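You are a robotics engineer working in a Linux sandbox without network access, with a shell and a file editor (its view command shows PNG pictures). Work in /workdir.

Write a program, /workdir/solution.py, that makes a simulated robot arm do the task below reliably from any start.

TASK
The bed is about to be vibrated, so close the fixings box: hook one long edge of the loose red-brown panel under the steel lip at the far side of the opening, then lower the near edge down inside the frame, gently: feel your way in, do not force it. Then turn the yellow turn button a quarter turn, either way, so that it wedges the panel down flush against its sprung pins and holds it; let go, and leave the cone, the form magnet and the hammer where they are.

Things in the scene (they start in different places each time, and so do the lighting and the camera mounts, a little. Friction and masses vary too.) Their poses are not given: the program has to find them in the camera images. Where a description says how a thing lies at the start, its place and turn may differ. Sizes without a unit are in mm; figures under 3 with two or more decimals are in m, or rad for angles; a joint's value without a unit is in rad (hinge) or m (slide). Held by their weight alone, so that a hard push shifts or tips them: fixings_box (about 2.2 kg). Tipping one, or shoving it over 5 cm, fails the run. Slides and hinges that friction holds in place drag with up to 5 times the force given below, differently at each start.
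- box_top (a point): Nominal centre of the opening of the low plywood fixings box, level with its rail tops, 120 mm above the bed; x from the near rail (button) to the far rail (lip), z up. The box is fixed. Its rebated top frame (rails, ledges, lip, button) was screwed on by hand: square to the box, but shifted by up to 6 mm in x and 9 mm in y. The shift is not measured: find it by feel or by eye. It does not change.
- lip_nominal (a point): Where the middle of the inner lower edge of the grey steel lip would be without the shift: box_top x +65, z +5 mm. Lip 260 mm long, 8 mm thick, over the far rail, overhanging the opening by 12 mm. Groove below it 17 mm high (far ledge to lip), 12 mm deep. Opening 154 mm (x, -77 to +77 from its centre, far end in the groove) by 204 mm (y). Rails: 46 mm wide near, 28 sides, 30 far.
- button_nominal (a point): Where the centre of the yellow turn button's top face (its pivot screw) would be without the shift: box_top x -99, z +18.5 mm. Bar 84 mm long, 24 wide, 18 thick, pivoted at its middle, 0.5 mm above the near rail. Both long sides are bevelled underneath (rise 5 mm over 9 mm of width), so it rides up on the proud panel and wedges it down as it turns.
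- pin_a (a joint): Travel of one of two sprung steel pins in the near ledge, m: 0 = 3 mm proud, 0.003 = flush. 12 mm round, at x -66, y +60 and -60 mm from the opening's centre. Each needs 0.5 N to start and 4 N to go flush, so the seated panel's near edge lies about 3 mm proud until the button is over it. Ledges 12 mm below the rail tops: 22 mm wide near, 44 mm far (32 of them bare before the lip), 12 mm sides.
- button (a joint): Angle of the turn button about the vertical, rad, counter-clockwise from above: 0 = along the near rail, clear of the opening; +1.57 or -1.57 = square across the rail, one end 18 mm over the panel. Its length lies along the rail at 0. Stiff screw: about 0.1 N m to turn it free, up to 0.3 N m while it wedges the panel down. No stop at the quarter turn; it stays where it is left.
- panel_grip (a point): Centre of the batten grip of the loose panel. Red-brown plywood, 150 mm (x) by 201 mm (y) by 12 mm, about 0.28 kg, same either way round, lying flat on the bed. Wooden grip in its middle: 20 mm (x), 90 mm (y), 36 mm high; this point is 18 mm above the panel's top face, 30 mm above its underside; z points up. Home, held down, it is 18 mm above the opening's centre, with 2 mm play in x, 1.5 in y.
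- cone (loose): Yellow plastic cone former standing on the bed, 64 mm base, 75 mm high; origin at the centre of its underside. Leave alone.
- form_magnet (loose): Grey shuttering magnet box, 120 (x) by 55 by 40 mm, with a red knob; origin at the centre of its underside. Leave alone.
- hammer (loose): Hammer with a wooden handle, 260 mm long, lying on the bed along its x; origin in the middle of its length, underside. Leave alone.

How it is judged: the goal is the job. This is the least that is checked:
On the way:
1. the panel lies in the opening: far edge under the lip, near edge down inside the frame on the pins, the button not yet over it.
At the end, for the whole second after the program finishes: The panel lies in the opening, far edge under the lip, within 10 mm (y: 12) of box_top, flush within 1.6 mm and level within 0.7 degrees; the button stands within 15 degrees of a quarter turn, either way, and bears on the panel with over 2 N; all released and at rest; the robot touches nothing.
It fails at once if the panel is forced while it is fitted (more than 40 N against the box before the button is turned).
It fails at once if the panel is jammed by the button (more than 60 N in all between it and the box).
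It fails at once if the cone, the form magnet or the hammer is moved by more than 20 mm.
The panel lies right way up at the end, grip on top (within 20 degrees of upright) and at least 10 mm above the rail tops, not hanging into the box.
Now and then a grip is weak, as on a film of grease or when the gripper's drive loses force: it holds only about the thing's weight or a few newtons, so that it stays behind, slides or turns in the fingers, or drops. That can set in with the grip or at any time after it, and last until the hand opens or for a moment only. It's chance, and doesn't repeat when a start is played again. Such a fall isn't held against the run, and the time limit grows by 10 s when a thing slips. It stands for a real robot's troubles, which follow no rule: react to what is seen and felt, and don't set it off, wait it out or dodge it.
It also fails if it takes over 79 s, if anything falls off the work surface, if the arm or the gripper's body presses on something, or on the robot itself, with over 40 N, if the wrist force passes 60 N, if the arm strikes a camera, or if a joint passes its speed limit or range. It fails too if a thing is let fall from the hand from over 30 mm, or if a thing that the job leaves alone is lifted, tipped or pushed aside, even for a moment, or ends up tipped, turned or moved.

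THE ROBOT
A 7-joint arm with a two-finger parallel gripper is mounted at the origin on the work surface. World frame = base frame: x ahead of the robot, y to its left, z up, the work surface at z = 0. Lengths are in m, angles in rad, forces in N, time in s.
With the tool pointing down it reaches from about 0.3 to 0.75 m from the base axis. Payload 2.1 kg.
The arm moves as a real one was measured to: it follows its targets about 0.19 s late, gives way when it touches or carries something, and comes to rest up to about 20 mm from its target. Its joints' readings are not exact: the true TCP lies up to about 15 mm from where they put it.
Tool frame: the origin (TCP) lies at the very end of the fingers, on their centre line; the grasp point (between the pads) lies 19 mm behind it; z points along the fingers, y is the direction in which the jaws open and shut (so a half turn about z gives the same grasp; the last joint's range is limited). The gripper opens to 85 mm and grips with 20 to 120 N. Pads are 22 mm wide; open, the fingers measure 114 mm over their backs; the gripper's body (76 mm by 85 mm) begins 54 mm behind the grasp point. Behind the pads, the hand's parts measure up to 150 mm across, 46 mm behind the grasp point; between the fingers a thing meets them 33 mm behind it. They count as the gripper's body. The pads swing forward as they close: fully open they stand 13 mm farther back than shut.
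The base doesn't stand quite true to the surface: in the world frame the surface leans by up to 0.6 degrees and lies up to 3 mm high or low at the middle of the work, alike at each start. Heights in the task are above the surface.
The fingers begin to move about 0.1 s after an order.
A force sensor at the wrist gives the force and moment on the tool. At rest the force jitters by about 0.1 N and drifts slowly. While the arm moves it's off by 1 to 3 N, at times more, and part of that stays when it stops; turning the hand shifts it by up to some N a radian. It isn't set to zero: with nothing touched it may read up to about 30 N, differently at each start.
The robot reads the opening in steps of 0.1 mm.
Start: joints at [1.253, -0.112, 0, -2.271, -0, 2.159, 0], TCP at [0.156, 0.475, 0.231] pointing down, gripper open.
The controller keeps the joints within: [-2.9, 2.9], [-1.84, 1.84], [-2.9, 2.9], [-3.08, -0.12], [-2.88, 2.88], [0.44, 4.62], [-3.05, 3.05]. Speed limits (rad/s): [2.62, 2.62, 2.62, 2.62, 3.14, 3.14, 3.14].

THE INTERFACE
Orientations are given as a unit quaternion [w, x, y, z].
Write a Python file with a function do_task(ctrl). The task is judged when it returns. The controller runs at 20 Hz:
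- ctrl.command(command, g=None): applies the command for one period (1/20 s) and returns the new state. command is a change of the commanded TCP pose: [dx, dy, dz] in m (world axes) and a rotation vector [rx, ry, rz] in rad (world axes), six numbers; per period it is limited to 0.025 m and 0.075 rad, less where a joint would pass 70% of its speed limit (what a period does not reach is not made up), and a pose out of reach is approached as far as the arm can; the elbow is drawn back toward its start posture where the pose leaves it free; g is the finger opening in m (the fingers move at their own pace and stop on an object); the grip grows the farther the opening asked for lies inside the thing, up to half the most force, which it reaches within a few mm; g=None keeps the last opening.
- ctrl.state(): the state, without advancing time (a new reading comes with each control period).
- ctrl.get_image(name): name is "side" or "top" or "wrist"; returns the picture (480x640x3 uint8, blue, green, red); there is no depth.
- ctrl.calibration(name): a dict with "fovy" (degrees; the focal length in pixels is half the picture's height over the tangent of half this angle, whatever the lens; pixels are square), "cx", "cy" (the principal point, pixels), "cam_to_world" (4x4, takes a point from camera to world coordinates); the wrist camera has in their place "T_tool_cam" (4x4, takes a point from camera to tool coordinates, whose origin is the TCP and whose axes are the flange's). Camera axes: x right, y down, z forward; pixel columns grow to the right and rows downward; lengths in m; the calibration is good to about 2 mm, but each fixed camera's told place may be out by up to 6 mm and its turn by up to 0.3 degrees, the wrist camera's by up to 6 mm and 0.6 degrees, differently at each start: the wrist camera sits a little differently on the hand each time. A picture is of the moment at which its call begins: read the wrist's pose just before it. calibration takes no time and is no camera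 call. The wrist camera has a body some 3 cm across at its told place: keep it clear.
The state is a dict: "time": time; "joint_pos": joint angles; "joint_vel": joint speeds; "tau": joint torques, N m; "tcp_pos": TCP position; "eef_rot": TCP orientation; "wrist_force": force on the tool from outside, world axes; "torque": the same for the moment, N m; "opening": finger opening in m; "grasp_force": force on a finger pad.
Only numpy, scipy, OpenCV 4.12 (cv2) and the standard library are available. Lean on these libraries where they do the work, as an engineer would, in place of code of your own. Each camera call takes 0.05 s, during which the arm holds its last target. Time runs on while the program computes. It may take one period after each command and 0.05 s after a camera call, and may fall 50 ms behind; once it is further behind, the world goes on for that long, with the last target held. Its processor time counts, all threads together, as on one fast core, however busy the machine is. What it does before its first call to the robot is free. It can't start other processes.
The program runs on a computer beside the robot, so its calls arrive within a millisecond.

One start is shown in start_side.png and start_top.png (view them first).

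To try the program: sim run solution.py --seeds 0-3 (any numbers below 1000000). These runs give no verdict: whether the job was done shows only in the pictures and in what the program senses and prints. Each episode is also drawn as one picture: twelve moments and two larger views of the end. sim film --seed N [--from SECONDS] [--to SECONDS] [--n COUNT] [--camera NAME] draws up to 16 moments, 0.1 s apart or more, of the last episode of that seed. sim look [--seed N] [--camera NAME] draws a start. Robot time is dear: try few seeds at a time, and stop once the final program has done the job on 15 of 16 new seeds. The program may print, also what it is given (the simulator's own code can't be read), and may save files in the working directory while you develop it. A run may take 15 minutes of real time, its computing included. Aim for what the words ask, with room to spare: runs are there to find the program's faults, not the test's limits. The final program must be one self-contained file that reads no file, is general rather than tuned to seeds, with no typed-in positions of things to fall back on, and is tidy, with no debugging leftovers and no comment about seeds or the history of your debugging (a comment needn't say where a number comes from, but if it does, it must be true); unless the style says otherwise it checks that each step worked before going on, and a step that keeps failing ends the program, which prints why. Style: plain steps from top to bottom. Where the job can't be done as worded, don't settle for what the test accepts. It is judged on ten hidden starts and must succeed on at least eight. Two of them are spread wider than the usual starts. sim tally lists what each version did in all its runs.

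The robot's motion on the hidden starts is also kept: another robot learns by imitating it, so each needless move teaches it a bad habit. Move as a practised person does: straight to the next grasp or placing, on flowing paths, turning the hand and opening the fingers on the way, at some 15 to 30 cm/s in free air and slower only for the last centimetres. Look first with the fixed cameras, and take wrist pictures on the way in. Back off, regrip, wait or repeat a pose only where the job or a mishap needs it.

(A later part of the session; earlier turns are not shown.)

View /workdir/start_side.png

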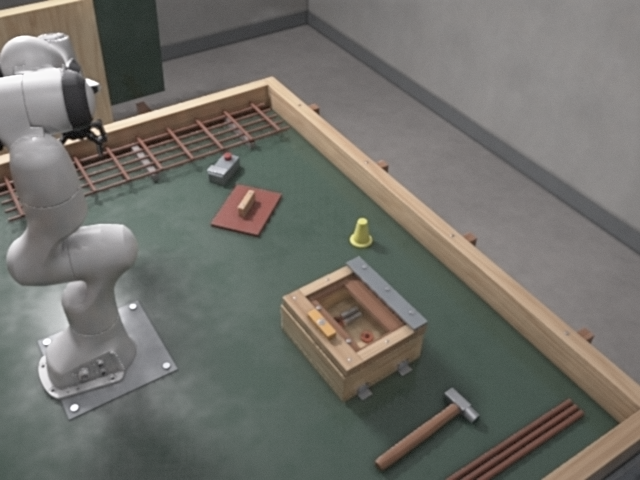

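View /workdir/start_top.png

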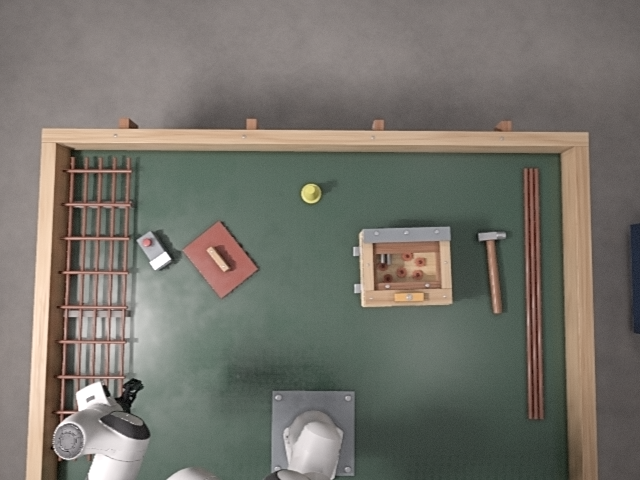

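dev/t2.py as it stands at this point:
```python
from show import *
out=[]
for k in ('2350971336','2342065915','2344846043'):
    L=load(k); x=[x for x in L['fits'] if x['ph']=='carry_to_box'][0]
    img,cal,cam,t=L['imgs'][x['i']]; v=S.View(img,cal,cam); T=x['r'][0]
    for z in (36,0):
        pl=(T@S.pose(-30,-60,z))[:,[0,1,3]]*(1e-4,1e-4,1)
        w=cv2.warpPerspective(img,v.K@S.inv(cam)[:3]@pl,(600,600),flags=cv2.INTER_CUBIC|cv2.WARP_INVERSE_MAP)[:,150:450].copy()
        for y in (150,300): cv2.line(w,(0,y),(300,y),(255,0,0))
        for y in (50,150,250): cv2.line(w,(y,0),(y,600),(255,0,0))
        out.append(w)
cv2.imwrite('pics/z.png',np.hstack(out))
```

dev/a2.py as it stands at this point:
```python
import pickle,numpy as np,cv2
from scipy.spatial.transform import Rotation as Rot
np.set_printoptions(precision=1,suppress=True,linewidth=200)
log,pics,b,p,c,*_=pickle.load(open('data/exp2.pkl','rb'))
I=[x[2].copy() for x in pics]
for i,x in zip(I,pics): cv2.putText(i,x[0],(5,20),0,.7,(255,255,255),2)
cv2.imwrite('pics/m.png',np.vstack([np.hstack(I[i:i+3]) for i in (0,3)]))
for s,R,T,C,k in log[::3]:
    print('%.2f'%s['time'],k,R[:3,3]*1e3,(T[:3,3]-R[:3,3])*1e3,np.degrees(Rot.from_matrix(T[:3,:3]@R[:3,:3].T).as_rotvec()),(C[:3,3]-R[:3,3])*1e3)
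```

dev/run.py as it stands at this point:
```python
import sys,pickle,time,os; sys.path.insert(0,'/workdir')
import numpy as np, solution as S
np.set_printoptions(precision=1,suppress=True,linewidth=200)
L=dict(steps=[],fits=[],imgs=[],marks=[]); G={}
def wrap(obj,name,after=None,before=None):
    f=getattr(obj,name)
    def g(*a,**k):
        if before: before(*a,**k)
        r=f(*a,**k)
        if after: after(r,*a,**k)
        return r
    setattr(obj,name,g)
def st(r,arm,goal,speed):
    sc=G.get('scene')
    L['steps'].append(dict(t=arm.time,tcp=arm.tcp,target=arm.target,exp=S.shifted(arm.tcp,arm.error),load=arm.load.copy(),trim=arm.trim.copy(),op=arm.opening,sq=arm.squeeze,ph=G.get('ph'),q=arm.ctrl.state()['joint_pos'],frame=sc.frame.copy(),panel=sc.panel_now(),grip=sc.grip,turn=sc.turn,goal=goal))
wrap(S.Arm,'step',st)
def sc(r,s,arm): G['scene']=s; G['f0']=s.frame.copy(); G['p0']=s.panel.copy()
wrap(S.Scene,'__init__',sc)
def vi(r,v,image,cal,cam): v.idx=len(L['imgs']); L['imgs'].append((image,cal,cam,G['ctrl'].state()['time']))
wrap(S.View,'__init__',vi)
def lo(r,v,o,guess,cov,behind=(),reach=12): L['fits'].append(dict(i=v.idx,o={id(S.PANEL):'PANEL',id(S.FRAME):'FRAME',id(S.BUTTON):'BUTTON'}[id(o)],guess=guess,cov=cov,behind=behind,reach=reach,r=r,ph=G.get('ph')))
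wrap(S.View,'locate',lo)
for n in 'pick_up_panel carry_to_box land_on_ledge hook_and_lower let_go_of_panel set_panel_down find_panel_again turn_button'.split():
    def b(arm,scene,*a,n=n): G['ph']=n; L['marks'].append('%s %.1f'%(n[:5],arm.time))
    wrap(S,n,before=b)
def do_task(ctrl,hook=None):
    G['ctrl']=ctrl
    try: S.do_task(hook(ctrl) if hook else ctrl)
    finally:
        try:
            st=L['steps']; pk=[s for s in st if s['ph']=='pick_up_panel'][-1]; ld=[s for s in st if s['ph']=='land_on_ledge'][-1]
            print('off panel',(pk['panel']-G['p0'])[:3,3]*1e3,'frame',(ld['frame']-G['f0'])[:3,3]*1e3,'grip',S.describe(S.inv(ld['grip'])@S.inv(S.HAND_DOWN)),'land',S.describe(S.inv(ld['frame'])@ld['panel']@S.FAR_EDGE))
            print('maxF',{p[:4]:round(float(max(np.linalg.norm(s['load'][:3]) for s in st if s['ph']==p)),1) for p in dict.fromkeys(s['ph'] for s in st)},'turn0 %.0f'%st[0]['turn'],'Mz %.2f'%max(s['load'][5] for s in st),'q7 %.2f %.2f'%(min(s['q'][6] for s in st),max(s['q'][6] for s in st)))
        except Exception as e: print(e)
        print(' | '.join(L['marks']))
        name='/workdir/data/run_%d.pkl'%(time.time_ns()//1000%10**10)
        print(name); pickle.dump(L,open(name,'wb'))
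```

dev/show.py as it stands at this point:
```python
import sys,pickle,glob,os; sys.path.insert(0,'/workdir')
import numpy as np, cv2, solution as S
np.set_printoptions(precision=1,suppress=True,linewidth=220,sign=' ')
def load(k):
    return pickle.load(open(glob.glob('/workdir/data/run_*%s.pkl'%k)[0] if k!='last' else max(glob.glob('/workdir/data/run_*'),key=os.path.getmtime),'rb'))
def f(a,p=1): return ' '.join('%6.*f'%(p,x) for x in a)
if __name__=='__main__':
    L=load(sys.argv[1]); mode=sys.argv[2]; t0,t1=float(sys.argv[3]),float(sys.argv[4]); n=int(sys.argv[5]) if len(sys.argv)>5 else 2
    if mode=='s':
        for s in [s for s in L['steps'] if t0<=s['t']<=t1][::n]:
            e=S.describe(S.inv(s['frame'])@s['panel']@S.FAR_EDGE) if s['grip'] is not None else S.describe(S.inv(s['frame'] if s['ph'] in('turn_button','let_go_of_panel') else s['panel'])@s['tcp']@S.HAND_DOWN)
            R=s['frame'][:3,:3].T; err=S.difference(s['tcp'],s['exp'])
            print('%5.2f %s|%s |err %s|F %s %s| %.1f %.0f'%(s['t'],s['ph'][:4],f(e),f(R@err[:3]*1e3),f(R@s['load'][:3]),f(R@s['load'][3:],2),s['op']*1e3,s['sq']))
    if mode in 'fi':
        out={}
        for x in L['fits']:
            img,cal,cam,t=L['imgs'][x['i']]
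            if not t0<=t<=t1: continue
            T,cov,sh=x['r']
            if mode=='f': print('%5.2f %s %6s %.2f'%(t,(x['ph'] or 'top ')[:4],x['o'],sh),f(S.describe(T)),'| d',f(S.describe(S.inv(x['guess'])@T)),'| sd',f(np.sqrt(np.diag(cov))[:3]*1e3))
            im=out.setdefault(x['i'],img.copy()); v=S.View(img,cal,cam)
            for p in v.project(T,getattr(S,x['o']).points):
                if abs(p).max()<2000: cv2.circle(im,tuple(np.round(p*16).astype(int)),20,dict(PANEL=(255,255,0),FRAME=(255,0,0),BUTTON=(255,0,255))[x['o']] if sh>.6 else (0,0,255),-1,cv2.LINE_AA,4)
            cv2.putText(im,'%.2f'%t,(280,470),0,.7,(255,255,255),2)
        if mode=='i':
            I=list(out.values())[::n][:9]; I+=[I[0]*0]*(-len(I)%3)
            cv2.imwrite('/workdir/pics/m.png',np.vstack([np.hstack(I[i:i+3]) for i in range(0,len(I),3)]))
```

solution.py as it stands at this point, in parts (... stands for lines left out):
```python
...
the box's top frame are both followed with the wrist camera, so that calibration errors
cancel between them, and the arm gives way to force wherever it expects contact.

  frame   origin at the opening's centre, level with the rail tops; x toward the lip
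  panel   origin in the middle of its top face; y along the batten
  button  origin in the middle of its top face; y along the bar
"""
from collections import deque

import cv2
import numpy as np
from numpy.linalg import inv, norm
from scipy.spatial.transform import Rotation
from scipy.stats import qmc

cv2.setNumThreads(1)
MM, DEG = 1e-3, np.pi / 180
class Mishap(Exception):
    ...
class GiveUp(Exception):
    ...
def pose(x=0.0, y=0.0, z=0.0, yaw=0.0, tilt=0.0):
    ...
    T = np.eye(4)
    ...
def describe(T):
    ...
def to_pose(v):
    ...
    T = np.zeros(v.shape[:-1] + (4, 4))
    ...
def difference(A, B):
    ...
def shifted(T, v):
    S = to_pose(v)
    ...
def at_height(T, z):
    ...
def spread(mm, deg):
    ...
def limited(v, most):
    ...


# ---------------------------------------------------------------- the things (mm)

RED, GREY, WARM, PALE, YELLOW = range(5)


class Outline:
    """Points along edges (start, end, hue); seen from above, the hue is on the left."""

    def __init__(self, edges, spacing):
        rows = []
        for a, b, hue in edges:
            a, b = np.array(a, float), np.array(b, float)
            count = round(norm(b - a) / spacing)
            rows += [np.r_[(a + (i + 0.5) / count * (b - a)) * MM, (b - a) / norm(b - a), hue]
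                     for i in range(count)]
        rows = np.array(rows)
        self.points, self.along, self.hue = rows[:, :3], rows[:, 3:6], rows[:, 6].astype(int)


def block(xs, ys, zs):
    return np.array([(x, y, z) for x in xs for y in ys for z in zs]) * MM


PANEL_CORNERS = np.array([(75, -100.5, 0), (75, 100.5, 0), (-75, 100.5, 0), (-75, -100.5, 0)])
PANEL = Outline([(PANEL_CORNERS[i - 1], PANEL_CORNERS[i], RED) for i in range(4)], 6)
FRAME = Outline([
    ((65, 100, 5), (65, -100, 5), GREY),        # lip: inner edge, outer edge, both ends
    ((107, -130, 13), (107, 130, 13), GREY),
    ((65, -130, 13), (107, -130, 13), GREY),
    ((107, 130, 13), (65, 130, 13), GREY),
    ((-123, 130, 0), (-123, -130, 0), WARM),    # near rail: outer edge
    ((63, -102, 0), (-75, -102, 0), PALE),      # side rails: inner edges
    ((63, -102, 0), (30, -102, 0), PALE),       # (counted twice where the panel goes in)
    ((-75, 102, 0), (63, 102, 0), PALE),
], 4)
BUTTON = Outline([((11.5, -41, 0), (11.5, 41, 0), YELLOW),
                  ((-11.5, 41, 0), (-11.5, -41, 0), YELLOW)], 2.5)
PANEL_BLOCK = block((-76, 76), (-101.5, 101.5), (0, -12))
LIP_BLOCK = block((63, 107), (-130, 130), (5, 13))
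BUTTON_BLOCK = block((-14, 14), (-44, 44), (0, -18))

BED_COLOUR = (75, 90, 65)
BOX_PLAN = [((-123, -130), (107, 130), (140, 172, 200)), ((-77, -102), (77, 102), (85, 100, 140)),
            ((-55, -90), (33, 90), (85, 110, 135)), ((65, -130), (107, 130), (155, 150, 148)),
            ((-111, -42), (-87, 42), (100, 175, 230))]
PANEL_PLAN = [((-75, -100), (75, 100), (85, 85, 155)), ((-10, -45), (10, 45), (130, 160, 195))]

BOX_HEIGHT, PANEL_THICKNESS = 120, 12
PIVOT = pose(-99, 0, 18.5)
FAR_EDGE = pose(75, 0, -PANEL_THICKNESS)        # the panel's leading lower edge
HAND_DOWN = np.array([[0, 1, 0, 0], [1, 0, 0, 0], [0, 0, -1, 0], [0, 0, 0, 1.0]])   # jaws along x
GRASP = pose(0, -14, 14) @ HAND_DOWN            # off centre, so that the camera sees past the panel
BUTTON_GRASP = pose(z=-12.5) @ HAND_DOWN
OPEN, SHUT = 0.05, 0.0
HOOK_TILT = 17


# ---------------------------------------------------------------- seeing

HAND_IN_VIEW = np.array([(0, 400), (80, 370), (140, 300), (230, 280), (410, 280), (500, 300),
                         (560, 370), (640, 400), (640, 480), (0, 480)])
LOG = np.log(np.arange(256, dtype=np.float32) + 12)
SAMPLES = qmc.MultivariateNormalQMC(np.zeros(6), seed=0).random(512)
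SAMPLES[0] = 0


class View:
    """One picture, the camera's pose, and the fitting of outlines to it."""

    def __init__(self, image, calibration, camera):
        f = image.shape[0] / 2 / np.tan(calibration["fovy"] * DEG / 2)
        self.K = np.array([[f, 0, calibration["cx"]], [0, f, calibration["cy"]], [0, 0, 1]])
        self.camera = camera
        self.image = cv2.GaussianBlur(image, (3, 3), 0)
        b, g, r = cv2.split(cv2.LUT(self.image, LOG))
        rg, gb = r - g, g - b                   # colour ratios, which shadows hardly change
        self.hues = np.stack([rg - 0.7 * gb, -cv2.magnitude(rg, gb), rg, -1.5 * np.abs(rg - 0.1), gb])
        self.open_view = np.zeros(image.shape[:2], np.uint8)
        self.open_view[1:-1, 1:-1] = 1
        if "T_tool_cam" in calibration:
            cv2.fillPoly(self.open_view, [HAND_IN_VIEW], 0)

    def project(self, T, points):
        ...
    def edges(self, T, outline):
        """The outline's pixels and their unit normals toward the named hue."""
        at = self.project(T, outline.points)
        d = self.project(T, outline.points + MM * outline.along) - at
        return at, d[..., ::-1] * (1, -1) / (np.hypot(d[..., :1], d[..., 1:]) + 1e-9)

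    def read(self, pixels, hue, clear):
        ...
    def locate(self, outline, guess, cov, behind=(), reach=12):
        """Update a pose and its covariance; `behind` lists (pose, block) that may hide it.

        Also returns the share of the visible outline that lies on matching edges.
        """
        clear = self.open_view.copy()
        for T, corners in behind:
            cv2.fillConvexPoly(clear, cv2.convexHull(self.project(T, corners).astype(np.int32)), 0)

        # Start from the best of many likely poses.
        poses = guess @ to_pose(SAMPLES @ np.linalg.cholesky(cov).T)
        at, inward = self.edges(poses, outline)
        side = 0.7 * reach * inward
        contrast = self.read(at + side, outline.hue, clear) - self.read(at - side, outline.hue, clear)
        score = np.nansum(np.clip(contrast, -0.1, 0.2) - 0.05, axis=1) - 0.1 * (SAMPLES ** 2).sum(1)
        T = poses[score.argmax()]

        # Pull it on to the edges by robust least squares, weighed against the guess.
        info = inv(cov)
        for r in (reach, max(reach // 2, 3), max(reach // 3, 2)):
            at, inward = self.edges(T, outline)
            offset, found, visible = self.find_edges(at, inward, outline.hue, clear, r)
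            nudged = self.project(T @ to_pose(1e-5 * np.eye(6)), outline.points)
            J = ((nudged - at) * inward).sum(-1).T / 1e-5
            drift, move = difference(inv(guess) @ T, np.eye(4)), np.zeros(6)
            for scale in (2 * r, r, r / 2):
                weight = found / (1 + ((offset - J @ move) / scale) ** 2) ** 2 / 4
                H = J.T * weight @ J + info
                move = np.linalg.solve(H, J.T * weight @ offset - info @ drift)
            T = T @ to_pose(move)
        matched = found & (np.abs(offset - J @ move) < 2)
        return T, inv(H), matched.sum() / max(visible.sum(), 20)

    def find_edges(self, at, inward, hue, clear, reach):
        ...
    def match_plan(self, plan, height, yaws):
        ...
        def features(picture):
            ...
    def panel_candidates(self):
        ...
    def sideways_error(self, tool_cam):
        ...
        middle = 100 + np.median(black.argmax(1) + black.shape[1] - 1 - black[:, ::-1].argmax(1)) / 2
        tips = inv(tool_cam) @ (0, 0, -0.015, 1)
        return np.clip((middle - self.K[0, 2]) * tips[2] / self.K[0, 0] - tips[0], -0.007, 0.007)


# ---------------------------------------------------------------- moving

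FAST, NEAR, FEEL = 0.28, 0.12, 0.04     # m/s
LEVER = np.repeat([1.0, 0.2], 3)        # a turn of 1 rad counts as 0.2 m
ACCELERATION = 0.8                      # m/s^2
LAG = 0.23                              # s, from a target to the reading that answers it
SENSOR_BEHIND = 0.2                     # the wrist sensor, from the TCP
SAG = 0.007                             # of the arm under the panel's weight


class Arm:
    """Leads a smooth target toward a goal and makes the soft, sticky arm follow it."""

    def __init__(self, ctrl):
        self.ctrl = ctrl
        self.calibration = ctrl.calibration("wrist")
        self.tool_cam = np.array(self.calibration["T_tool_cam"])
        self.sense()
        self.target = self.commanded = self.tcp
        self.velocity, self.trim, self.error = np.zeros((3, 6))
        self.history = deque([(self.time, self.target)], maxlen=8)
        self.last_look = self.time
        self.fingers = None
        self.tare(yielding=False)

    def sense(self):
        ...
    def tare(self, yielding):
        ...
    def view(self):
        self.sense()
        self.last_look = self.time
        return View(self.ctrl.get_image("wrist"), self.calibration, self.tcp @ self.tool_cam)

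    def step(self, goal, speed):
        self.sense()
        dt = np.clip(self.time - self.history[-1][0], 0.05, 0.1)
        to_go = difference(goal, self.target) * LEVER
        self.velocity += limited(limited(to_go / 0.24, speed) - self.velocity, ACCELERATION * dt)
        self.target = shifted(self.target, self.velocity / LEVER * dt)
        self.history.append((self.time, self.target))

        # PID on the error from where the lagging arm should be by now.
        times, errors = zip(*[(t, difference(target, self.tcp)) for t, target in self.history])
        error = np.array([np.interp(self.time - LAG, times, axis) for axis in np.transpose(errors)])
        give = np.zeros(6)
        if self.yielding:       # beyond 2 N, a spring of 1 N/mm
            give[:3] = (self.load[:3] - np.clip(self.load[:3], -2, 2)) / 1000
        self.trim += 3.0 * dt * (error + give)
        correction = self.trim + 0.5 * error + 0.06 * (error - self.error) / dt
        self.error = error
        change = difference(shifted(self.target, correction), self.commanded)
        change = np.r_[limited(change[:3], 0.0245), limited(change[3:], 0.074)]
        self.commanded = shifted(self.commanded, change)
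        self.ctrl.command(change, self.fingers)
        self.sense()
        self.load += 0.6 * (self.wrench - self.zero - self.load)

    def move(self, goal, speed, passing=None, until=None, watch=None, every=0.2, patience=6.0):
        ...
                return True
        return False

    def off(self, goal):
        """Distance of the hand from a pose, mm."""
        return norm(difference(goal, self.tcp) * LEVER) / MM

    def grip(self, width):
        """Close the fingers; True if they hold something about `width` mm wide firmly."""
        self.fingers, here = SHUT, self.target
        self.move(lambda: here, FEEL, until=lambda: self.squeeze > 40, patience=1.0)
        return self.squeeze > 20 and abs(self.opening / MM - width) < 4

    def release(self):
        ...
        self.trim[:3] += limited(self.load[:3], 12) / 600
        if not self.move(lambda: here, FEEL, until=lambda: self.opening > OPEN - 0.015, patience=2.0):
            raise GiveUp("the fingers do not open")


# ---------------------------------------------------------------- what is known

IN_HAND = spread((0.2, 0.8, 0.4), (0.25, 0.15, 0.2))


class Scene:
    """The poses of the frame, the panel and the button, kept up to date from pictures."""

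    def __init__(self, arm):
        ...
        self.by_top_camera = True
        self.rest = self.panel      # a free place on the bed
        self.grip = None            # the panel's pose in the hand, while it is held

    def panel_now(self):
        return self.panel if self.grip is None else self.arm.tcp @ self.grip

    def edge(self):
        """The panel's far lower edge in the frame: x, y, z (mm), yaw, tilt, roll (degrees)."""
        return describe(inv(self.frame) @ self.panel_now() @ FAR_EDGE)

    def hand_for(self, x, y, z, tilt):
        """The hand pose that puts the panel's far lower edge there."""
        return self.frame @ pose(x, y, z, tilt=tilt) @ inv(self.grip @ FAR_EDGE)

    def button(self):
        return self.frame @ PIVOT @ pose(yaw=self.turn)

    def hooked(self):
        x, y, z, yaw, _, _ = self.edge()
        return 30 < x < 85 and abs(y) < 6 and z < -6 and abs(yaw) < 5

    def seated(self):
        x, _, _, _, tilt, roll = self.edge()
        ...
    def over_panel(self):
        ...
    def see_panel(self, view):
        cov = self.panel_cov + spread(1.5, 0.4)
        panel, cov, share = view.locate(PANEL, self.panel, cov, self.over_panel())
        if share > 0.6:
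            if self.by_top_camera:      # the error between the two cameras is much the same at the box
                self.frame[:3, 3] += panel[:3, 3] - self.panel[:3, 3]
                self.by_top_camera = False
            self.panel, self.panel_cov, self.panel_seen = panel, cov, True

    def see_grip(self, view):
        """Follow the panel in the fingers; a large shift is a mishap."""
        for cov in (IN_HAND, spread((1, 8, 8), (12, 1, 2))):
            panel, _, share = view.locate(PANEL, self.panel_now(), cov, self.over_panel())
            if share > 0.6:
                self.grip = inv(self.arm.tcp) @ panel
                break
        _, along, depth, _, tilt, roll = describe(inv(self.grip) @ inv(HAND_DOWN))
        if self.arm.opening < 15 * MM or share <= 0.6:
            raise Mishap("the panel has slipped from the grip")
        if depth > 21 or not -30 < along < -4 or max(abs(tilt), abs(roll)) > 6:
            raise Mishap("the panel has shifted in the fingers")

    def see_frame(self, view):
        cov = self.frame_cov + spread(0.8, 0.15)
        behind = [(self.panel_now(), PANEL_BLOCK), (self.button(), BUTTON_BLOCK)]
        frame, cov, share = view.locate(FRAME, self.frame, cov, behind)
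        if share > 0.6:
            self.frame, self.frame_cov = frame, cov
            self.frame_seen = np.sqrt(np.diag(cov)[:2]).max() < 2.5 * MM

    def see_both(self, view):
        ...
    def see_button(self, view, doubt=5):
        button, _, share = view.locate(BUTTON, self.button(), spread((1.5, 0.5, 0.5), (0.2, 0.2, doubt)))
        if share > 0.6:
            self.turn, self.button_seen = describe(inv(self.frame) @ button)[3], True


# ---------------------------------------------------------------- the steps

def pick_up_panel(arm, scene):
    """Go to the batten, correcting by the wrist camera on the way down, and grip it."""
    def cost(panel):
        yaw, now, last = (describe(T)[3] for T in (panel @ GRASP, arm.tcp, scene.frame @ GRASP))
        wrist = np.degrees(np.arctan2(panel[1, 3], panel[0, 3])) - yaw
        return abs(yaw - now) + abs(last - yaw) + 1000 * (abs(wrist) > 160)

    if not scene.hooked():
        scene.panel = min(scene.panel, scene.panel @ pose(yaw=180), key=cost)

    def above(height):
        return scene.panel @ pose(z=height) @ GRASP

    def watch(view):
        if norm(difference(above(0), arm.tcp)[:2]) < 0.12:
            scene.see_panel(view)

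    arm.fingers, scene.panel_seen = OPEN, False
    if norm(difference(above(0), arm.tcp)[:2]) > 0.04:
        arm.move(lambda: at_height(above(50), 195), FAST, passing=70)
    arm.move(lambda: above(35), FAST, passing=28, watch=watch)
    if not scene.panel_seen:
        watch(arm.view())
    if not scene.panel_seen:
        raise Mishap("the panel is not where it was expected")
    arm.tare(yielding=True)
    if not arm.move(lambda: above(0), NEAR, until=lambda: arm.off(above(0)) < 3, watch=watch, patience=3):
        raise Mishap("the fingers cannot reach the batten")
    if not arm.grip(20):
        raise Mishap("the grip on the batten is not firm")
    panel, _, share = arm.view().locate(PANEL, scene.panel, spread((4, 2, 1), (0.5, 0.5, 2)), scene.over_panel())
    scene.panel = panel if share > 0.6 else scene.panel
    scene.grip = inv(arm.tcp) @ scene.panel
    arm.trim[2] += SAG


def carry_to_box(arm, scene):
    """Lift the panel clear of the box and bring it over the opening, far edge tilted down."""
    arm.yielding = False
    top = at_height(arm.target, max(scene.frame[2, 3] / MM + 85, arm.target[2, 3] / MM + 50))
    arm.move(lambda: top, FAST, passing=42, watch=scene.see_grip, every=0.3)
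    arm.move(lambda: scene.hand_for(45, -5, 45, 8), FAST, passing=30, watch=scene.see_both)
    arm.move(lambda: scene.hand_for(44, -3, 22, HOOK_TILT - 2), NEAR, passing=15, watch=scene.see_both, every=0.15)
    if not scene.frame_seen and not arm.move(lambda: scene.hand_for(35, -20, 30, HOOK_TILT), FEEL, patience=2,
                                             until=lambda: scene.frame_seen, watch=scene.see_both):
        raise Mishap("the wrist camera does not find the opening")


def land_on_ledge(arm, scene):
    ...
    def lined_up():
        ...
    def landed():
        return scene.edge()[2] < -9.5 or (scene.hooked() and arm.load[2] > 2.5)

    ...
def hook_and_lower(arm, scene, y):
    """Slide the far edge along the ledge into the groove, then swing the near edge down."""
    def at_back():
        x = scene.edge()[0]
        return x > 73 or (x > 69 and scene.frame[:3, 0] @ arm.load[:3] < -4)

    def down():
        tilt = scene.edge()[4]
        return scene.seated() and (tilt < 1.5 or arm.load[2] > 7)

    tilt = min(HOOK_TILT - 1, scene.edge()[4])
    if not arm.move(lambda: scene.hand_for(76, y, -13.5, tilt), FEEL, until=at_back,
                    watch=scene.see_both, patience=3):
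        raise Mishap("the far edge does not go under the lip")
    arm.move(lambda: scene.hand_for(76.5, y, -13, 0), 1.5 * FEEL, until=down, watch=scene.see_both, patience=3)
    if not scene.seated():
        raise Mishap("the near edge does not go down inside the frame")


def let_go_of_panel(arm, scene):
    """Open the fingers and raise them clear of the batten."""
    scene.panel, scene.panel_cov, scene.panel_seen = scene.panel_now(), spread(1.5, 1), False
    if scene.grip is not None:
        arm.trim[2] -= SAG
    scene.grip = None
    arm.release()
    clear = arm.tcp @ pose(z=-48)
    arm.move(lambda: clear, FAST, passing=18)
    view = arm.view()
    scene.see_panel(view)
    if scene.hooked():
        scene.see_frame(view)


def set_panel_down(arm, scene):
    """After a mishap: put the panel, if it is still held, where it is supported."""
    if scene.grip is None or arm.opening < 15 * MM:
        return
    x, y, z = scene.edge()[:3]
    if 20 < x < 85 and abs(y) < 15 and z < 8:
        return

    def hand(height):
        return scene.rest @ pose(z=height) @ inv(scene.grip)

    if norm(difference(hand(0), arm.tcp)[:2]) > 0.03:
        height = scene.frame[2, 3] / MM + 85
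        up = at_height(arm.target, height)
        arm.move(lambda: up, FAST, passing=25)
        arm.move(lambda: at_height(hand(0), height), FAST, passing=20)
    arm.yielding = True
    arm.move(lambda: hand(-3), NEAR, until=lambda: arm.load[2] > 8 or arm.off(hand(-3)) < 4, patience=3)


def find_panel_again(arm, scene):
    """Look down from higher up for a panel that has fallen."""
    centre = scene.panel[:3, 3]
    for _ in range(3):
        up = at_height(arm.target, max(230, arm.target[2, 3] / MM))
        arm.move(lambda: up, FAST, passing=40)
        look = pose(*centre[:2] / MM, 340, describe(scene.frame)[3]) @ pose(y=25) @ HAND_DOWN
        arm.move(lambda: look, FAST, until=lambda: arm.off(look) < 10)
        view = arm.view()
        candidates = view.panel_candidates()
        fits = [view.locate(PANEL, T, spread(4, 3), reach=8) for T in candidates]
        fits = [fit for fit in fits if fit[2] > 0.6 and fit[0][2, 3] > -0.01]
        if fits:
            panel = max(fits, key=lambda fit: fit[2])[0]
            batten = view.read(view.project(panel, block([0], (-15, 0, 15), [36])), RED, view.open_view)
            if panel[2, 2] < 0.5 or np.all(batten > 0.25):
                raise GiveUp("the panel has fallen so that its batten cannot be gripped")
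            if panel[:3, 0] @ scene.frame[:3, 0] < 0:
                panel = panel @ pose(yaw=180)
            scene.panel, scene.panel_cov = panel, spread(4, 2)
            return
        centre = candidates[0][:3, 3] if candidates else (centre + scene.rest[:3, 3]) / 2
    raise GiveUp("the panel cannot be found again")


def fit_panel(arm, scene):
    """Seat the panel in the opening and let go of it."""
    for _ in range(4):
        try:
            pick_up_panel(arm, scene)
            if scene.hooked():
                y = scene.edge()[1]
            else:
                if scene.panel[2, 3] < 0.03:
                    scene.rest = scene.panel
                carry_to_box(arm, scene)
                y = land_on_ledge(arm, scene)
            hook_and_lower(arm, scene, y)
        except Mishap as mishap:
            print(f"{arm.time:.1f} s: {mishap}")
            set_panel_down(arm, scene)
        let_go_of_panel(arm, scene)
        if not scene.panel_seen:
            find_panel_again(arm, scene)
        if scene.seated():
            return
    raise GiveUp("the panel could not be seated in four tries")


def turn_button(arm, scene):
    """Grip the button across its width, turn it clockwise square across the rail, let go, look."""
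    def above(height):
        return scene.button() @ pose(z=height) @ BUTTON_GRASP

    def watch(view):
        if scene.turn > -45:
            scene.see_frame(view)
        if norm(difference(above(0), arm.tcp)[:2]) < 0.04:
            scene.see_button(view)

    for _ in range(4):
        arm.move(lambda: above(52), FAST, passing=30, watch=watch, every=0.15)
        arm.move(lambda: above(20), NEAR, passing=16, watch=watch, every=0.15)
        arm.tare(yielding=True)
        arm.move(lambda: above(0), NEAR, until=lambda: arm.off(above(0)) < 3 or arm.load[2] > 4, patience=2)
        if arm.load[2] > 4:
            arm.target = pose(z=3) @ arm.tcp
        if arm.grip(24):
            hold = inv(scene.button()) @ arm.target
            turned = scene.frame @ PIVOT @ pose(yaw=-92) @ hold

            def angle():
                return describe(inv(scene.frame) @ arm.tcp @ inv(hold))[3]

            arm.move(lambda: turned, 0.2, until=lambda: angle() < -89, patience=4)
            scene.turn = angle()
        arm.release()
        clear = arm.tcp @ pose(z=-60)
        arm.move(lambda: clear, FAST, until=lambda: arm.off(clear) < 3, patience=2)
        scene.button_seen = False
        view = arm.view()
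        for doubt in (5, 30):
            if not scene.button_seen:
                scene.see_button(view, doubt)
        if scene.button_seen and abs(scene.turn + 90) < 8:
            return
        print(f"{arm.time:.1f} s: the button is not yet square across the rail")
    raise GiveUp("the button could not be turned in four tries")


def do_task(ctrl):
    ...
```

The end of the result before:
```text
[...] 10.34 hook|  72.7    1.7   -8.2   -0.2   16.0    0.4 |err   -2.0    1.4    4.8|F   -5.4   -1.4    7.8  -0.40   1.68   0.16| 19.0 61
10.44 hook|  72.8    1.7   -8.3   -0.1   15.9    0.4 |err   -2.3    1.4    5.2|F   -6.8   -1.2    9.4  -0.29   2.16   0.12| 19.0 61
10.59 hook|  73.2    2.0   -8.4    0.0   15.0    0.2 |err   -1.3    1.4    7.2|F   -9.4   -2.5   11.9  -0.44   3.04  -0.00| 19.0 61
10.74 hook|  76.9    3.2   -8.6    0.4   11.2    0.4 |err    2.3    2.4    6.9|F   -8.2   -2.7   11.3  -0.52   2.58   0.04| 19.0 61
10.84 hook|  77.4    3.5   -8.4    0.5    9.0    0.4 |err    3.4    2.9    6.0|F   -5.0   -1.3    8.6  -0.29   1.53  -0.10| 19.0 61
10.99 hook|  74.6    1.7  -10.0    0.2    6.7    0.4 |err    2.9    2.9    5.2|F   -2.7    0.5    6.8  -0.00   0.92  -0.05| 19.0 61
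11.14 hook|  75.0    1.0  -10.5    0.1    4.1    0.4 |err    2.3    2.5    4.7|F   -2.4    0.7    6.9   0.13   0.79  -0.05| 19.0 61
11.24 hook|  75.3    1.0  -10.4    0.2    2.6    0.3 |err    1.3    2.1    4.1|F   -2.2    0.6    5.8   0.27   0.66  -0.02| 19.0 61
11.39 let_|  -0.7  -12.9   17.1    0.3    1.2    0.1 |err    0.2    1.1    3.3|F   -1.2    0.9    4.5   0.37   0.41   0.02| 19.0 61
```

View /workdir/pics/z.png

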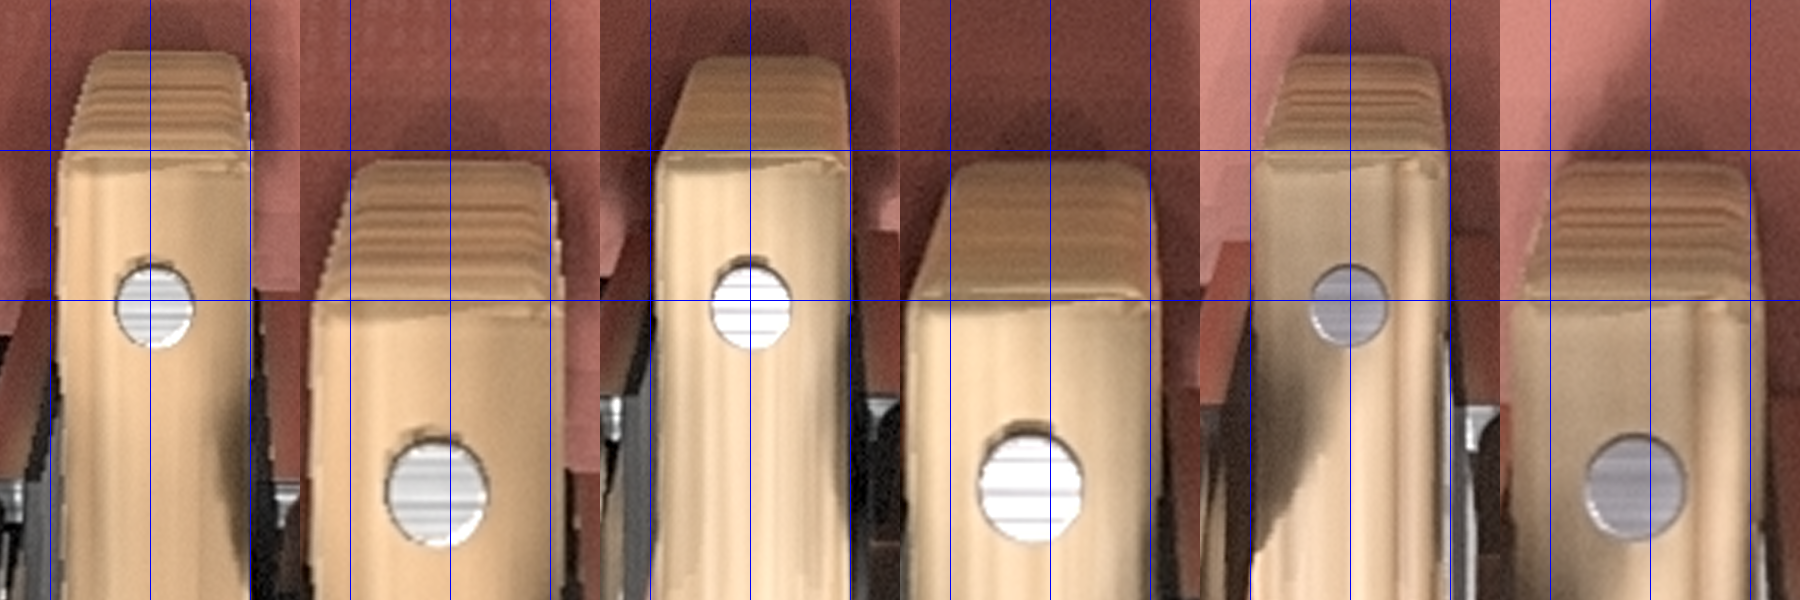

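```bash
cd /workdir; cat > dev/t3.py <<'E'
from show import *
def test(name,img,cal,cam,o,T):
    row=[]
    for k1 in (-.06,-.03,0,.03,.06):
        v=S.View(img,cal,cam); u=cv2.undistort(img,v.K,np.array([k1,0,0,0])); v=S.View(u,cal,cam)
        v.open_view[:12]=0; v.open_view[:,:12]=0; v.open_view[:,-12:]=0
        P,_,sh=v.locate(o,T,S.spread(3,2))
        at,inw=v.edges(P,o); off,fo,vi=v.find_edges(at,inw,o.hue,v.open_view,4)
        m=fo&(abs(off)<3); row.append('%.2f z%.1f'%(off[m].std(),P[2,3]*1e3))
    print(name,row)
for k in ('2350971336','2342065915','2344846043','2342973355'):
    L=load(k)
    X=[x for x in L['fits'] if x['ph']=='pick_up_panel']
    for x in (X[0],X[2],X[-1]):
        img,cal,cam,t=L['imgs'][x['i']]; test('%s %.1f'%(k,t),img,cal,cam,S.PANEL,x['r'][0])
log,pics,b,p,c,top,ct=pickle.load(open('data/exp2.pkl','rb'))
for n,T,img,s in pics[:3]: test(n,img,c,T@c['T_tool_cam'],S.FRAME,S.pose(491,263,122,-11.2))
L=load('2342065915'); x=[x for x in L['fits'] if x['ph']=='carry_to_box'][1]
img,cal,cam,t=L['imgs'][x['i']]; v=S.View(img,cal,cam); out=[]
for c in S.PANEL_CORNERS[[0,3]]:
    p=v.project(x['r'][0],np.array([c,c+(0,30,0),c*(.5,1,1)])*1e-3); o=np.round(p[0]).astype(int)-30
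    z=cv2.resize(img[o[1]:o[1]+60,o[0]:o[0]+60],None,fx=12,fy=12,interpolation=cv2.INTER_NEAREST)
    q=((p-o+.5)*12).astype(int)
    for j in (1,2): cv2.line(z,q[0],q[j],(255,0,0))
    out.append(z)
cv2.imwrite('pics/z.png',np.hstack(out))
E
python3 dev/t3.py
```

View /workdir/pics/z.png

```text
2350971336 3.5 ['0.26 z17.8', '0.20 z16.3', '0.16 z14.7', '0.18 z13.2', '0.22 z11.8']
2350971336 3.9 ['0.26 z14.8', '0.19 z14.1', '0.18 z13.3', '0.21 z12.6', '0.28 z11.9']
2350971336 5.3 ['0.68 z16.3', '0.44 z15.6', '0.39 z14.8', '0.46 z14.0', '0.62 z13.3']
2342065915 2.4 ['0.69 z19.6', '0.44 z16.8', '0.33 z13.7', '0.55 z10.6', '0.72 z8.5']
2342065915 2.8 ['0.24 z13.1', '0.16 z12.4', '0.19 z11.7', '0.22 z11.0', '0.25 z10.2']
2342065915 4.3 ['0.66 z14.4', '0.34 z13.7', '0.32 z12.9', '0.56 z12.2', '0.66 z11.4']
2344846043 3.0 ['0.44 z16.8', '0.30 z14.0', '0.24 z11.6', '0.27 z9.2', '0.37 z7.3']
2344846043 3.4 ['0.26 z11.7', '0.21 z11.0', '0.19 z10.3', '0.23 z9.6', '0.24 z8.9']
2344846043 5.7 ['0.56 z11.9', '0.42 z11.2', '0.36 z10.4', '0.54 z9.7', '0.82 z9.0']
2342973355 3.1 ['0.32 z22.8', '0.38 z21.2', '0.42 z19.8', '0.37 z18.6', '0.39 z17.4']
2342973355 3.5 ['0.25 z18.8', '0.23 z18.3', '0.29 z17.7', '0.31 z17.2', '0.36 z16.6']
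2342973355 4.9 ['0.52 z18.7', '0.43 z18.0', '0.41 z17.3', '0.59 z16.5', '0.81 z15.7']
b200 ['0.44 z124.9', '0.40 z123.0', '0.40 z121.1', '0.42 z119.3', '0.46 z117.6']
b120 ['0.47 z125.3', '0.32 z123.2', '0.25 z121.1', '0.32 z119.1', '0.42 z117.3']
b70 ['0.28 z120.8', '1.12 z112.0', '0.24 z120.7', '0.16 z118.1', '0.28 z116.5']
```

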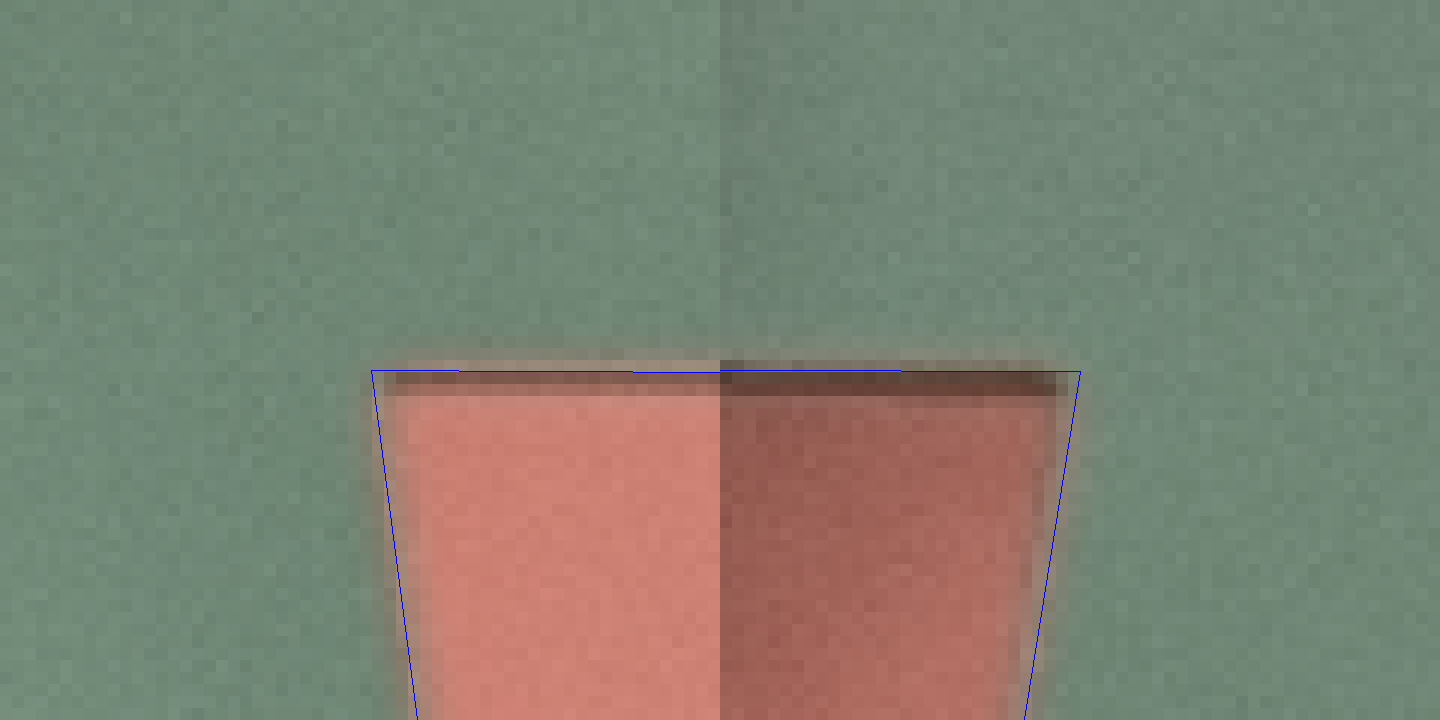

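```bash
cd /workdir; cat > dev/ed.py <<'E'
s=open('/workdir/solution.py').read()
def rep(a,b):
    global s
    assert s.count(a)==1,(s.count(a),a)
    s=s.replace(a,b)
def between(a,b,new):
    global s
    i=s.index(a); j=s.index(b,i); s=s[:i]+new+s[j:]
def save(): open('/workdir/solution.py','w').write(s)
E
cat > dev/e1.py <<'E'
from ed import *
between('class Outline:','PANEL_BLOCK =','''class Outline:
    """Points along edges, each given as (start, end, hue, side, spacing).

    Seen from above, the hue lies on the left. The edge is a boundary in the picture only
    from its left (side = 1), only from its right (-1), or from anywhere (0).
    """

    def __init__(self, edges):
        rows = []
        for a, b, hue, side, spacing in edges:
            a, b = np.array(a, float), np.array(b, float)
            count = round(norm(b - a) / spacing)
            rows += [np.r_[(a + (i + 0.5) / count * (b - a)) * MM, (b - a) / norm(b - a), hue, side]
                     for i in range(count)]
        rows = np.array(rows)
        self.points, self.along, self.hue = rows[:, :3], rows[:, 3:6], rows[:, 6].astype(int)
        self.facing = np.cross((0, 0, 1), self.along) * rows[:, 7:]


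def loop(corners, *kind):
    return [(corners[i - 1], corners[i], *kind) for i in range(len(corners))]


def rectangle(x, y, z):
    return np.array([(x, -y, z), (x, y, z), (-x, y, z), (-x, -y, z)])


def block(xs, ys, zs):
    return np.array([(x, y, z) for x in xs for y in ys for z in zs]) * MM


PANEL_CORNERS = rectangle(75, 100.5, 0)
PANEL_EDGES = loop(PANEL_CORNERS, RED, 0, 6)
SCREW = np.array([(4 * np.cos(a), 4 * np.sin(a), 36) for a in np.arange(12) * 30 * DEG])
BATTEN_EDGES = (loop(rectangle(9.7, 44.2, 0)[::-1], RED, 1, 2.5) + loop(rectangle(9.7, 44.5, 35.5)[::-1], RED, -1, 2.5)
                + loop(SCREW + (0, -29.5, 0), GREY, 0, 2) + loop(SCREW + (0, 29.5, 0), GREY, 0, 2))
PANEL = Outline(PANEL_EDGES + BATTEN_EDGES)
PANEL_IN_FRAME = Outline([PANEL_EDGES[3]] + BATTEN_EDGES)   # the other edges run into dark gaps
BATTEN = Outline(BATTEN_EDGES)
FRAME = Outline([
    ((65, 100, 5), (65, -100, 5), GREY, 0, 4),          # lip: inner edge, outer edge, both ends
    ((107, -130, 13), (107, 130, 13), GREY, 0, 4),
    ((65, -130, 13), (107, -130, 13), GREY, 0, 4),
    ((107, 130, 13), (65, 130, 13), GREY, 0, 4),
    ((-123, 130, 0), (-123, -130, 0), WARM, 1, 4),      # near rail: outer edge
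    ((63, -102, 0), (30, -102, 0), PALE, 0, 2),         # side rails: inner edges
    ((30, -102, 0), (-75, -102, 0), PALE, 0, 4),
    ((-75, 102, 0), (63, 102, 0), PALE, 0, 4)])
BUTTON = Outline(loop(rectangle(11.5, 41, 0), YELLOW, 0, 2.5)[1::2])
''')
rep('''    def __init__(self, image, calibration, camera):
''','''    def __init__(self, image, calibration, camera):
''')
rep('''        if "T_tool_cam" in calibration:
            cv2.fillPoly(self.open_view, [HAND_IN_VIEW], 0)
''','''
    def mask_hand(self, tcp, opening):
        """Leave out the part of a wrist picture that the hand fills."""
        half = max(opening / MM / 2 - 3, 0)
        gap = self.project(tcp, block((-35, 12), (-half, half), [-10]))
        cv2.fillPoly(self.open_view, [HAND_IN_VIEW], 0)
        cv2.fillConvexPoly(self.open_view, cv2.convexHull(gap.astype(np.int32)), 1)
''')
rep('''        self.last_look = self.time
        return View(self.ctrl.get_image("wrist"), self.calibration, self.tcp @ self.tool_cam)
''','''        self.last_look = self.time
        view = View(self.ctrl.get_image("wrist"), self.calibration, self.tcp @ self.tool_cam)
        view.mask_hand(self.tcp, self.opening)
        return view
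''')
rep('''        at = self.project(T, outline.points)
        d = self''','''        at = self.project(T, outline.points)
        d = self''')
rep('''        # Start from the best of many likely poses.
''','''        outline = outline.seen_from((inv(guess) @ self.camera)[:3, 3])

        # Start from the best of many likely poses.
''')
rep('''clear, cv2.convexHull(self.project(T, corners).astype(np.int32)), 0)

''','''clear, cv2.convexHull(self.project(T, corners).astype(np.int32)), 0)
''')
rep('''

def loop(''','''
    def seen_from(self, eye):
        keep = ((eye - self.points) * self.facing).sum(1) >= 0
        return SimpleNamespace(points=self.points[keep], along=self.along[keep], hue=self.hue[keep])


def loop(''')
rep("from collections import deque\n","from collections import deque\nfrom types import SimpleNamespace\n")
rep("< 2)\n        return T","< 2.5)\n        return T")
rep('''beyond 2 N, a spring of 1 N/mm''','''beyond 2 N, a spring of 0.7 N/mm''')
rep("-2, 2)) / 1000","-2, 2)) / 700")
rep("self.trim += 3.0 * dt * (error + give)","self.trim += 3.0 * dt * (np.clip(error, -WINDUP, WINDUP) + give)")
rep("SENSOR_BEHIND = 0.2 ","WINDUP = np.repeat([0.005, 0.05], 3)    # larger errors are passing ones, and not summed in full\nSENSOR_BEHIND = 0.2 ")
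rep('''    def grip(self, width):''','''    def above(self, goal, height):
        """Is the hand on the line of approach to a pose, and within `height` mm of it?"""
        offset = inv(goal) @ self.tcp[:, 3] / MM
        return norm(offset[:2]) < 6 and abs(offset[2]) < height

    def grip(self, width):''')
between("    def edge(self):","    def hand_for",'''    def edge(self, panel=None):
        """The panel's far lower edge in the frame: x, y, z (mm), yaw, tilt, roll (degrees)."""
        return describe(inv(self.frame) @ (self.panel_now() if panel is None else panel) @ FAR_EDGE)

    def panel_at(self, x, y, z, tilt):
        """The panel's pose with its far lower edge there."""
        return self.frame @ pose(x, y, z, tilt=tilt) @ inv(FAR_EDGE)

''')
between("    def hand_for","    def button(",'''    def hand_for(self, x, y, z, tilt):
        return self.panel_at(x, y, z, tilt) @ inv(self.grip)

''')
between("    def hooked","    def see_frame",'''    def on_ledge(self, panel=None):
        """Is the far edge down between the side rails?"""
        x, y, z, yaw, _, _ = self.edge(panel)
        return 30 < x < 85 and abs(y) < 6 and -18 < z < -4.5 and abs(yaw) < 5

    def seated(self):
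        x, _, _, _, tilt, roll = self.edge()
        return self.on_ledge() and x > 71 and abs(tilt) < 3 and abs(roll) < 2

    def locate_panel(self, view, guess, cov):
        if not self.on_ledge(guess):
            return view.locate(PANEL, guess, cov)
        behind = [(self.frame, LIP_BLOCK), (self.button(), BUTTON_BLOCK)]
        return view.locate(PANEL if self.grip is None else PANEL_IN_FRAME, guess, cov, behind)

    def see_panel(self, view):
        panel, cov, share = self.locate_panel(view, self.panel, self.panel_cov + spread(1.5, 0.4))
        if share > MATCHED:
            if self.by_top_camera:      # the error between the two cameras is much the same at the box
                self.frame[:3, 3] += panel[:3, 3] - self.panel[:3, 3]
            self.panel, self.panel_cov, self.panel_seen, self.by_top_camera = panel, cov, True, False

    def search_panel(self, view):
        """Look for a panel that has been let go: where it was, in the opening, or anywhere."""
        in_opening = [self.panel_at(x, 0, -10, tilt) for x, tilt in ((76, 1), (68, 5), (50, 13))]
        best = MATCHED
        for guess in [self.panel] + in_opening + view.panel_candidates():
            if guess[:3, 0] @ self.frame[:3, 0] < 0:
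                guess = guess @ pose(yaw=180)
            panel, cov, share = self.locate_panel(view, guess, spread(4, 2))
            if share > best and view.locate(BATTEN, panel, spread(0.5, 0.2), reach=6)[2] > 0.4:
                best, self.panel, self.panel_cov, self.panel_seen = share, panel, cov, True

    def see_grip(self, view):
        """Follow the panel in the fingers; a large shift is a mishap."""
        for cov in (IN_HAND, SLIPPING):
            panel, _, share = self.locate_panel(view, self.panel_now(), cov)
            if share > MATCHED:
                self.grip = inv(self.arm.tcp) @ panel
                break
        _, along, height, _, tilt, roll = describe(inv(self.grip) @ inv(HAND_DOWN))
        if self.arm.opening < EMPTY or share <= MATCHED:
            raise Mishap("the panel has slipped from the grip")
        if height > 21 or not -30 < along < -4 or max(abs(tilt), abs(roll)) > 6:
            raise Mishap("the panel has shifted in the fingers")

''')
rep("IN_HAND = spread((0.2, 0.8, 0.4), (0.25, 0.15, 0.2))","""MATCHED = 0.6       # share of an outline that must be found for a sighting to count
IN_HAND = spread((0.2, 0.8, 0.4), (0.25, 0.15, 0.2))
SLIPPING = spread((0.5, 5, 6), (8, 0.5, 1.5))""")
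rep("OPEN, SHUT = 0.05, 0.0","OPEN, EMPTY, SHUT = 0.05, 0.015, 0.0        # finger openings, m")
import ed
ed.s=ed.s.replace("share > 0.6","share > MATCHED").replace("scene.hooked","scene.on_ledge").replace("arm.opening < 15 * MM","arm.opening < EMPTY")
rep('''    panel, _, share = arm.view().locate(PANEL, scene.panel, spread((4, 2, 1), (0.5, 0.5, 2)), scene.over_panel())
    scene.panel = panel if share > MATCHED else scene.panel
''','''    scene.panel_cov = spread((3, 1, 1), (0.5, 0.5, 1.5))      # the jaws have centred it
    scene.see_panel(arm.view())
''')
rep('''    arm.move(lambda: above(35), FAST, passing=28, watch=watch)
''','''    arm.move(lambda: above(30), FAST, until=lambda: scene.panel_seen and arm.above(above(0), 90),
             watch=watch, patience=3)
''')
rep('''    if not scene.panel_seen:
        watch(arm.view())
''','')
rep('''    if not arm.move(lambda: scene.hand_for(76, y, -13.5, tilt)''','''    if not arm.move(lambda: scene.hand_for(76, y, -12.5, tilt)''')
rep('''    arm.move(lambda: scene.hand_for(76.5, y, -13, 0), 1.5''','''    _, y, ledge = scene.edge()[:3]
    arm.move(lambda: scene.hand_for(76, y / 2, ledge - 0.5, 0), 1.5''')
rep('''    view = arm.view()
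    scene.see_panel(view)
    if scene.on_ledge():
        scene.see_frame(view)
''','''    view = arm.view()
    if scene.seated():
        scene.see_panel(view)
    if not scene.panel_seen:
        scene.search_panel(view)
''')
between("        view = arm.view()\n        candidates","    raise GiveUp(\"the panel cannot be found",'''        view = arm.view()
        scene.search_panel(view)
        if scene.panel_seen:
            if scene.panel[2, 2] < 0.5:
                raise GiveUp("the panel has fallen so that it stands too steep to be gripped")
            return
        patches = view.panel_candidates()
        centre = patches[0][:3, 3] if patches else (centre + scene.rest[:3, 3]) / 2
''')
rep("the panel cannot be found again","the panel cannot be found again with its batten on top")
rep('''        arm.move(lambda: above(52), FAST, passing=30, watch=watch, every=0.15)
        arm.move(lambda: above(20), NEAR, passing=16, watch=watch, every=0.15)
''','''        arm.move(lambda: above(48), HOP, passing=32, watch=watch)
        arm.move(lambda: above(20), NEAR, until=lambda: arm.above(above(0), 45), watch=watch, patience=2)
''')
rep("FAST, NEAR, FEEL = 0.28, 0.12, 0.04     # m/s","FAST, HOP, NEAR, FEEL = 0.28, 0.18, 0.12, 0.04      # m/s")
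save()
E
python3 dev/e1.py; sed -i "s/id(S.PANEL):'PANEL',/id(S.PANEL):'PANEL',id(S.BATTEN):'BATTEN',id(S.PANEL_IN_FRAME):'PANEL_IN_FRAME',/" dev/run.py
sed -i "s/dict(PANEL=(255,255,0),/dict(PANEL=(255,255,0),PANEL_IN_FRAME=(255,255,0),BATTEN=(0,255,0),/; s/getattr(S,x\['o'\]).points/getattr(S,x['o']).seen_from((S.inv(T)@cam)[:3,3]).points/; s/x\['o'\],sh),/x['o'][-6:],sh),/" dev/show.py
sim run dev/run.py --seeds 2,3,6,11
```

```text
seed 2: ran (20.0 s, 0.25 s of it while the program computed)
  peaks (forces smoothed over 0.04 s; joint_speed as a share of its limit): {'wrist_N': 10.17, 'joint_speed': 0.36}
  printed:
    18.6 s: panel seated, button at -89 degrees
    off panel [-12.   -6.4   2.1] frame [ 0.2 -5.5  0.3] grip [ -0.4 -13.8  12.9   0.4  -0.1   0.2] land [ 47.7  -1.6 -10.2   0.   17.9  -0.4]
    maxF {'pick': 3.3, 'carr': 3.6, 'land': 2.3, 'hook': 12.3, 'let_': 3.5, 'turn': 6.0} turn0 3 Mz 0.45 q7 -2.36 0.82
    pick_ 0.3 | carry 5.7 | land_ 8.9 | hook_ 10.3 | let_g 12.5 | turn_ 13.1
    /workdir/data/run_2544899200.pkl
seed 3: ran (17.37 s, 0.33 s of it while the program computed)
  peaks (forces smoothed over 0.04 s; joint_speed as a share of its limit): {'wrist_N': 12.15, 'joint_speed': 0.36}
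  printed:
    16.0 s: panel seated, button at -89 degrees
    off panel [ 1.5 -4.7  5.7] frame [-2.7 -6.4  4.5] grip [ -0.8 -15.1  12.9  -0.1   0.    0.6] land [ 46.6   1.5 -10.5  -0.1  17.9   0.5]
    maxF {'pick': 1.8, 'carr': 5.0, 'land': 3.1, 'hook': 14.0, 'let_': 3.2, 'turn': 9.5} turn0 -6 Mz 0.53 q7 -2.47 0.00
    pick_ 0.3 | carry 4.4 | land_ 7.0 | hook_ 8.2 | let_g 10.2 | turn_ 10.7
    /workdir/data/run_2523402185.pkl
seed 6: ran (18.37 s, 0.27 s of it while the program computed)
  peaks (forces smoothed over 0.04 s; joint_speed as a share of its limit): {'wrist_N': 13.35, 'joint_speed': 0.34}
  printed:
    17.0 s: panel seated, button at -90 degrees
    off panel [ 0.8 -6.1  7.4] frame [12.  -5.6  4.4] grip [ -1.6 -14.7  14.    0.1   0.4   0.6] land [ 49.5   0.2 -10.4   0.1  17.8  -0.2]
    maxF {'pick': 3.2, 'carr': 2.9, 'land': 4.0, 'hook': 14.8, 'let_': 2.9, 'turn': 8.9} turn0 -5 Mz 0.27 q7 -1.16 0.62
    pick_ 0.3 | carry 5.0 | land_ 7.9 | hook_ 9.3 | let_g 11.2 | turn_ 11.8
    /workdir/data/run_2525109159.pkl
seed 11: ran (17.92 s, 0.27 s of it while the program computed)
  peaks (forces smoothed over 0.04 s; joint_speed as a share of its limit): {'wrist_N': 10.55, 'joint_speed': 0.36}
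  printed:
    16.6 s: panel seated, button at -89 degrees
    off panel [ 3.9 -5.4  0.8] frame [16.1 -2.  -1.8] grip [ -0.5 -15.3  12.    0.3  -0.3   0.7] land [48.3 -0.5 -9.6  0.1 17.8 -0.5]
    maxF {'pick': 2.3, 'carr': 4.8, 'land': 4.5, 'hook': 12.7, 'let_': 3.0, 'turn': 5.7} turn0 -1 Mz 0.36 q7 -2.57 0.95
    pick_ 0.3 | carry 4.7 | land_ 7.5 | hook_ 9.0 | let_g 10.9 | turn_ 11.5
    /workdir/data/run_2542866535.pkl
seed 2 drawn, picture: /workdir/pics/film_13_2.png
seed 3 drawn, picture: /workdir/pics/film_13_3.png
seed 6 drawn, picture: /workdir/pics/film_13_6.png
seed 11 drawn, picture: /workdir/pics/film_13_11.png
4 run
```

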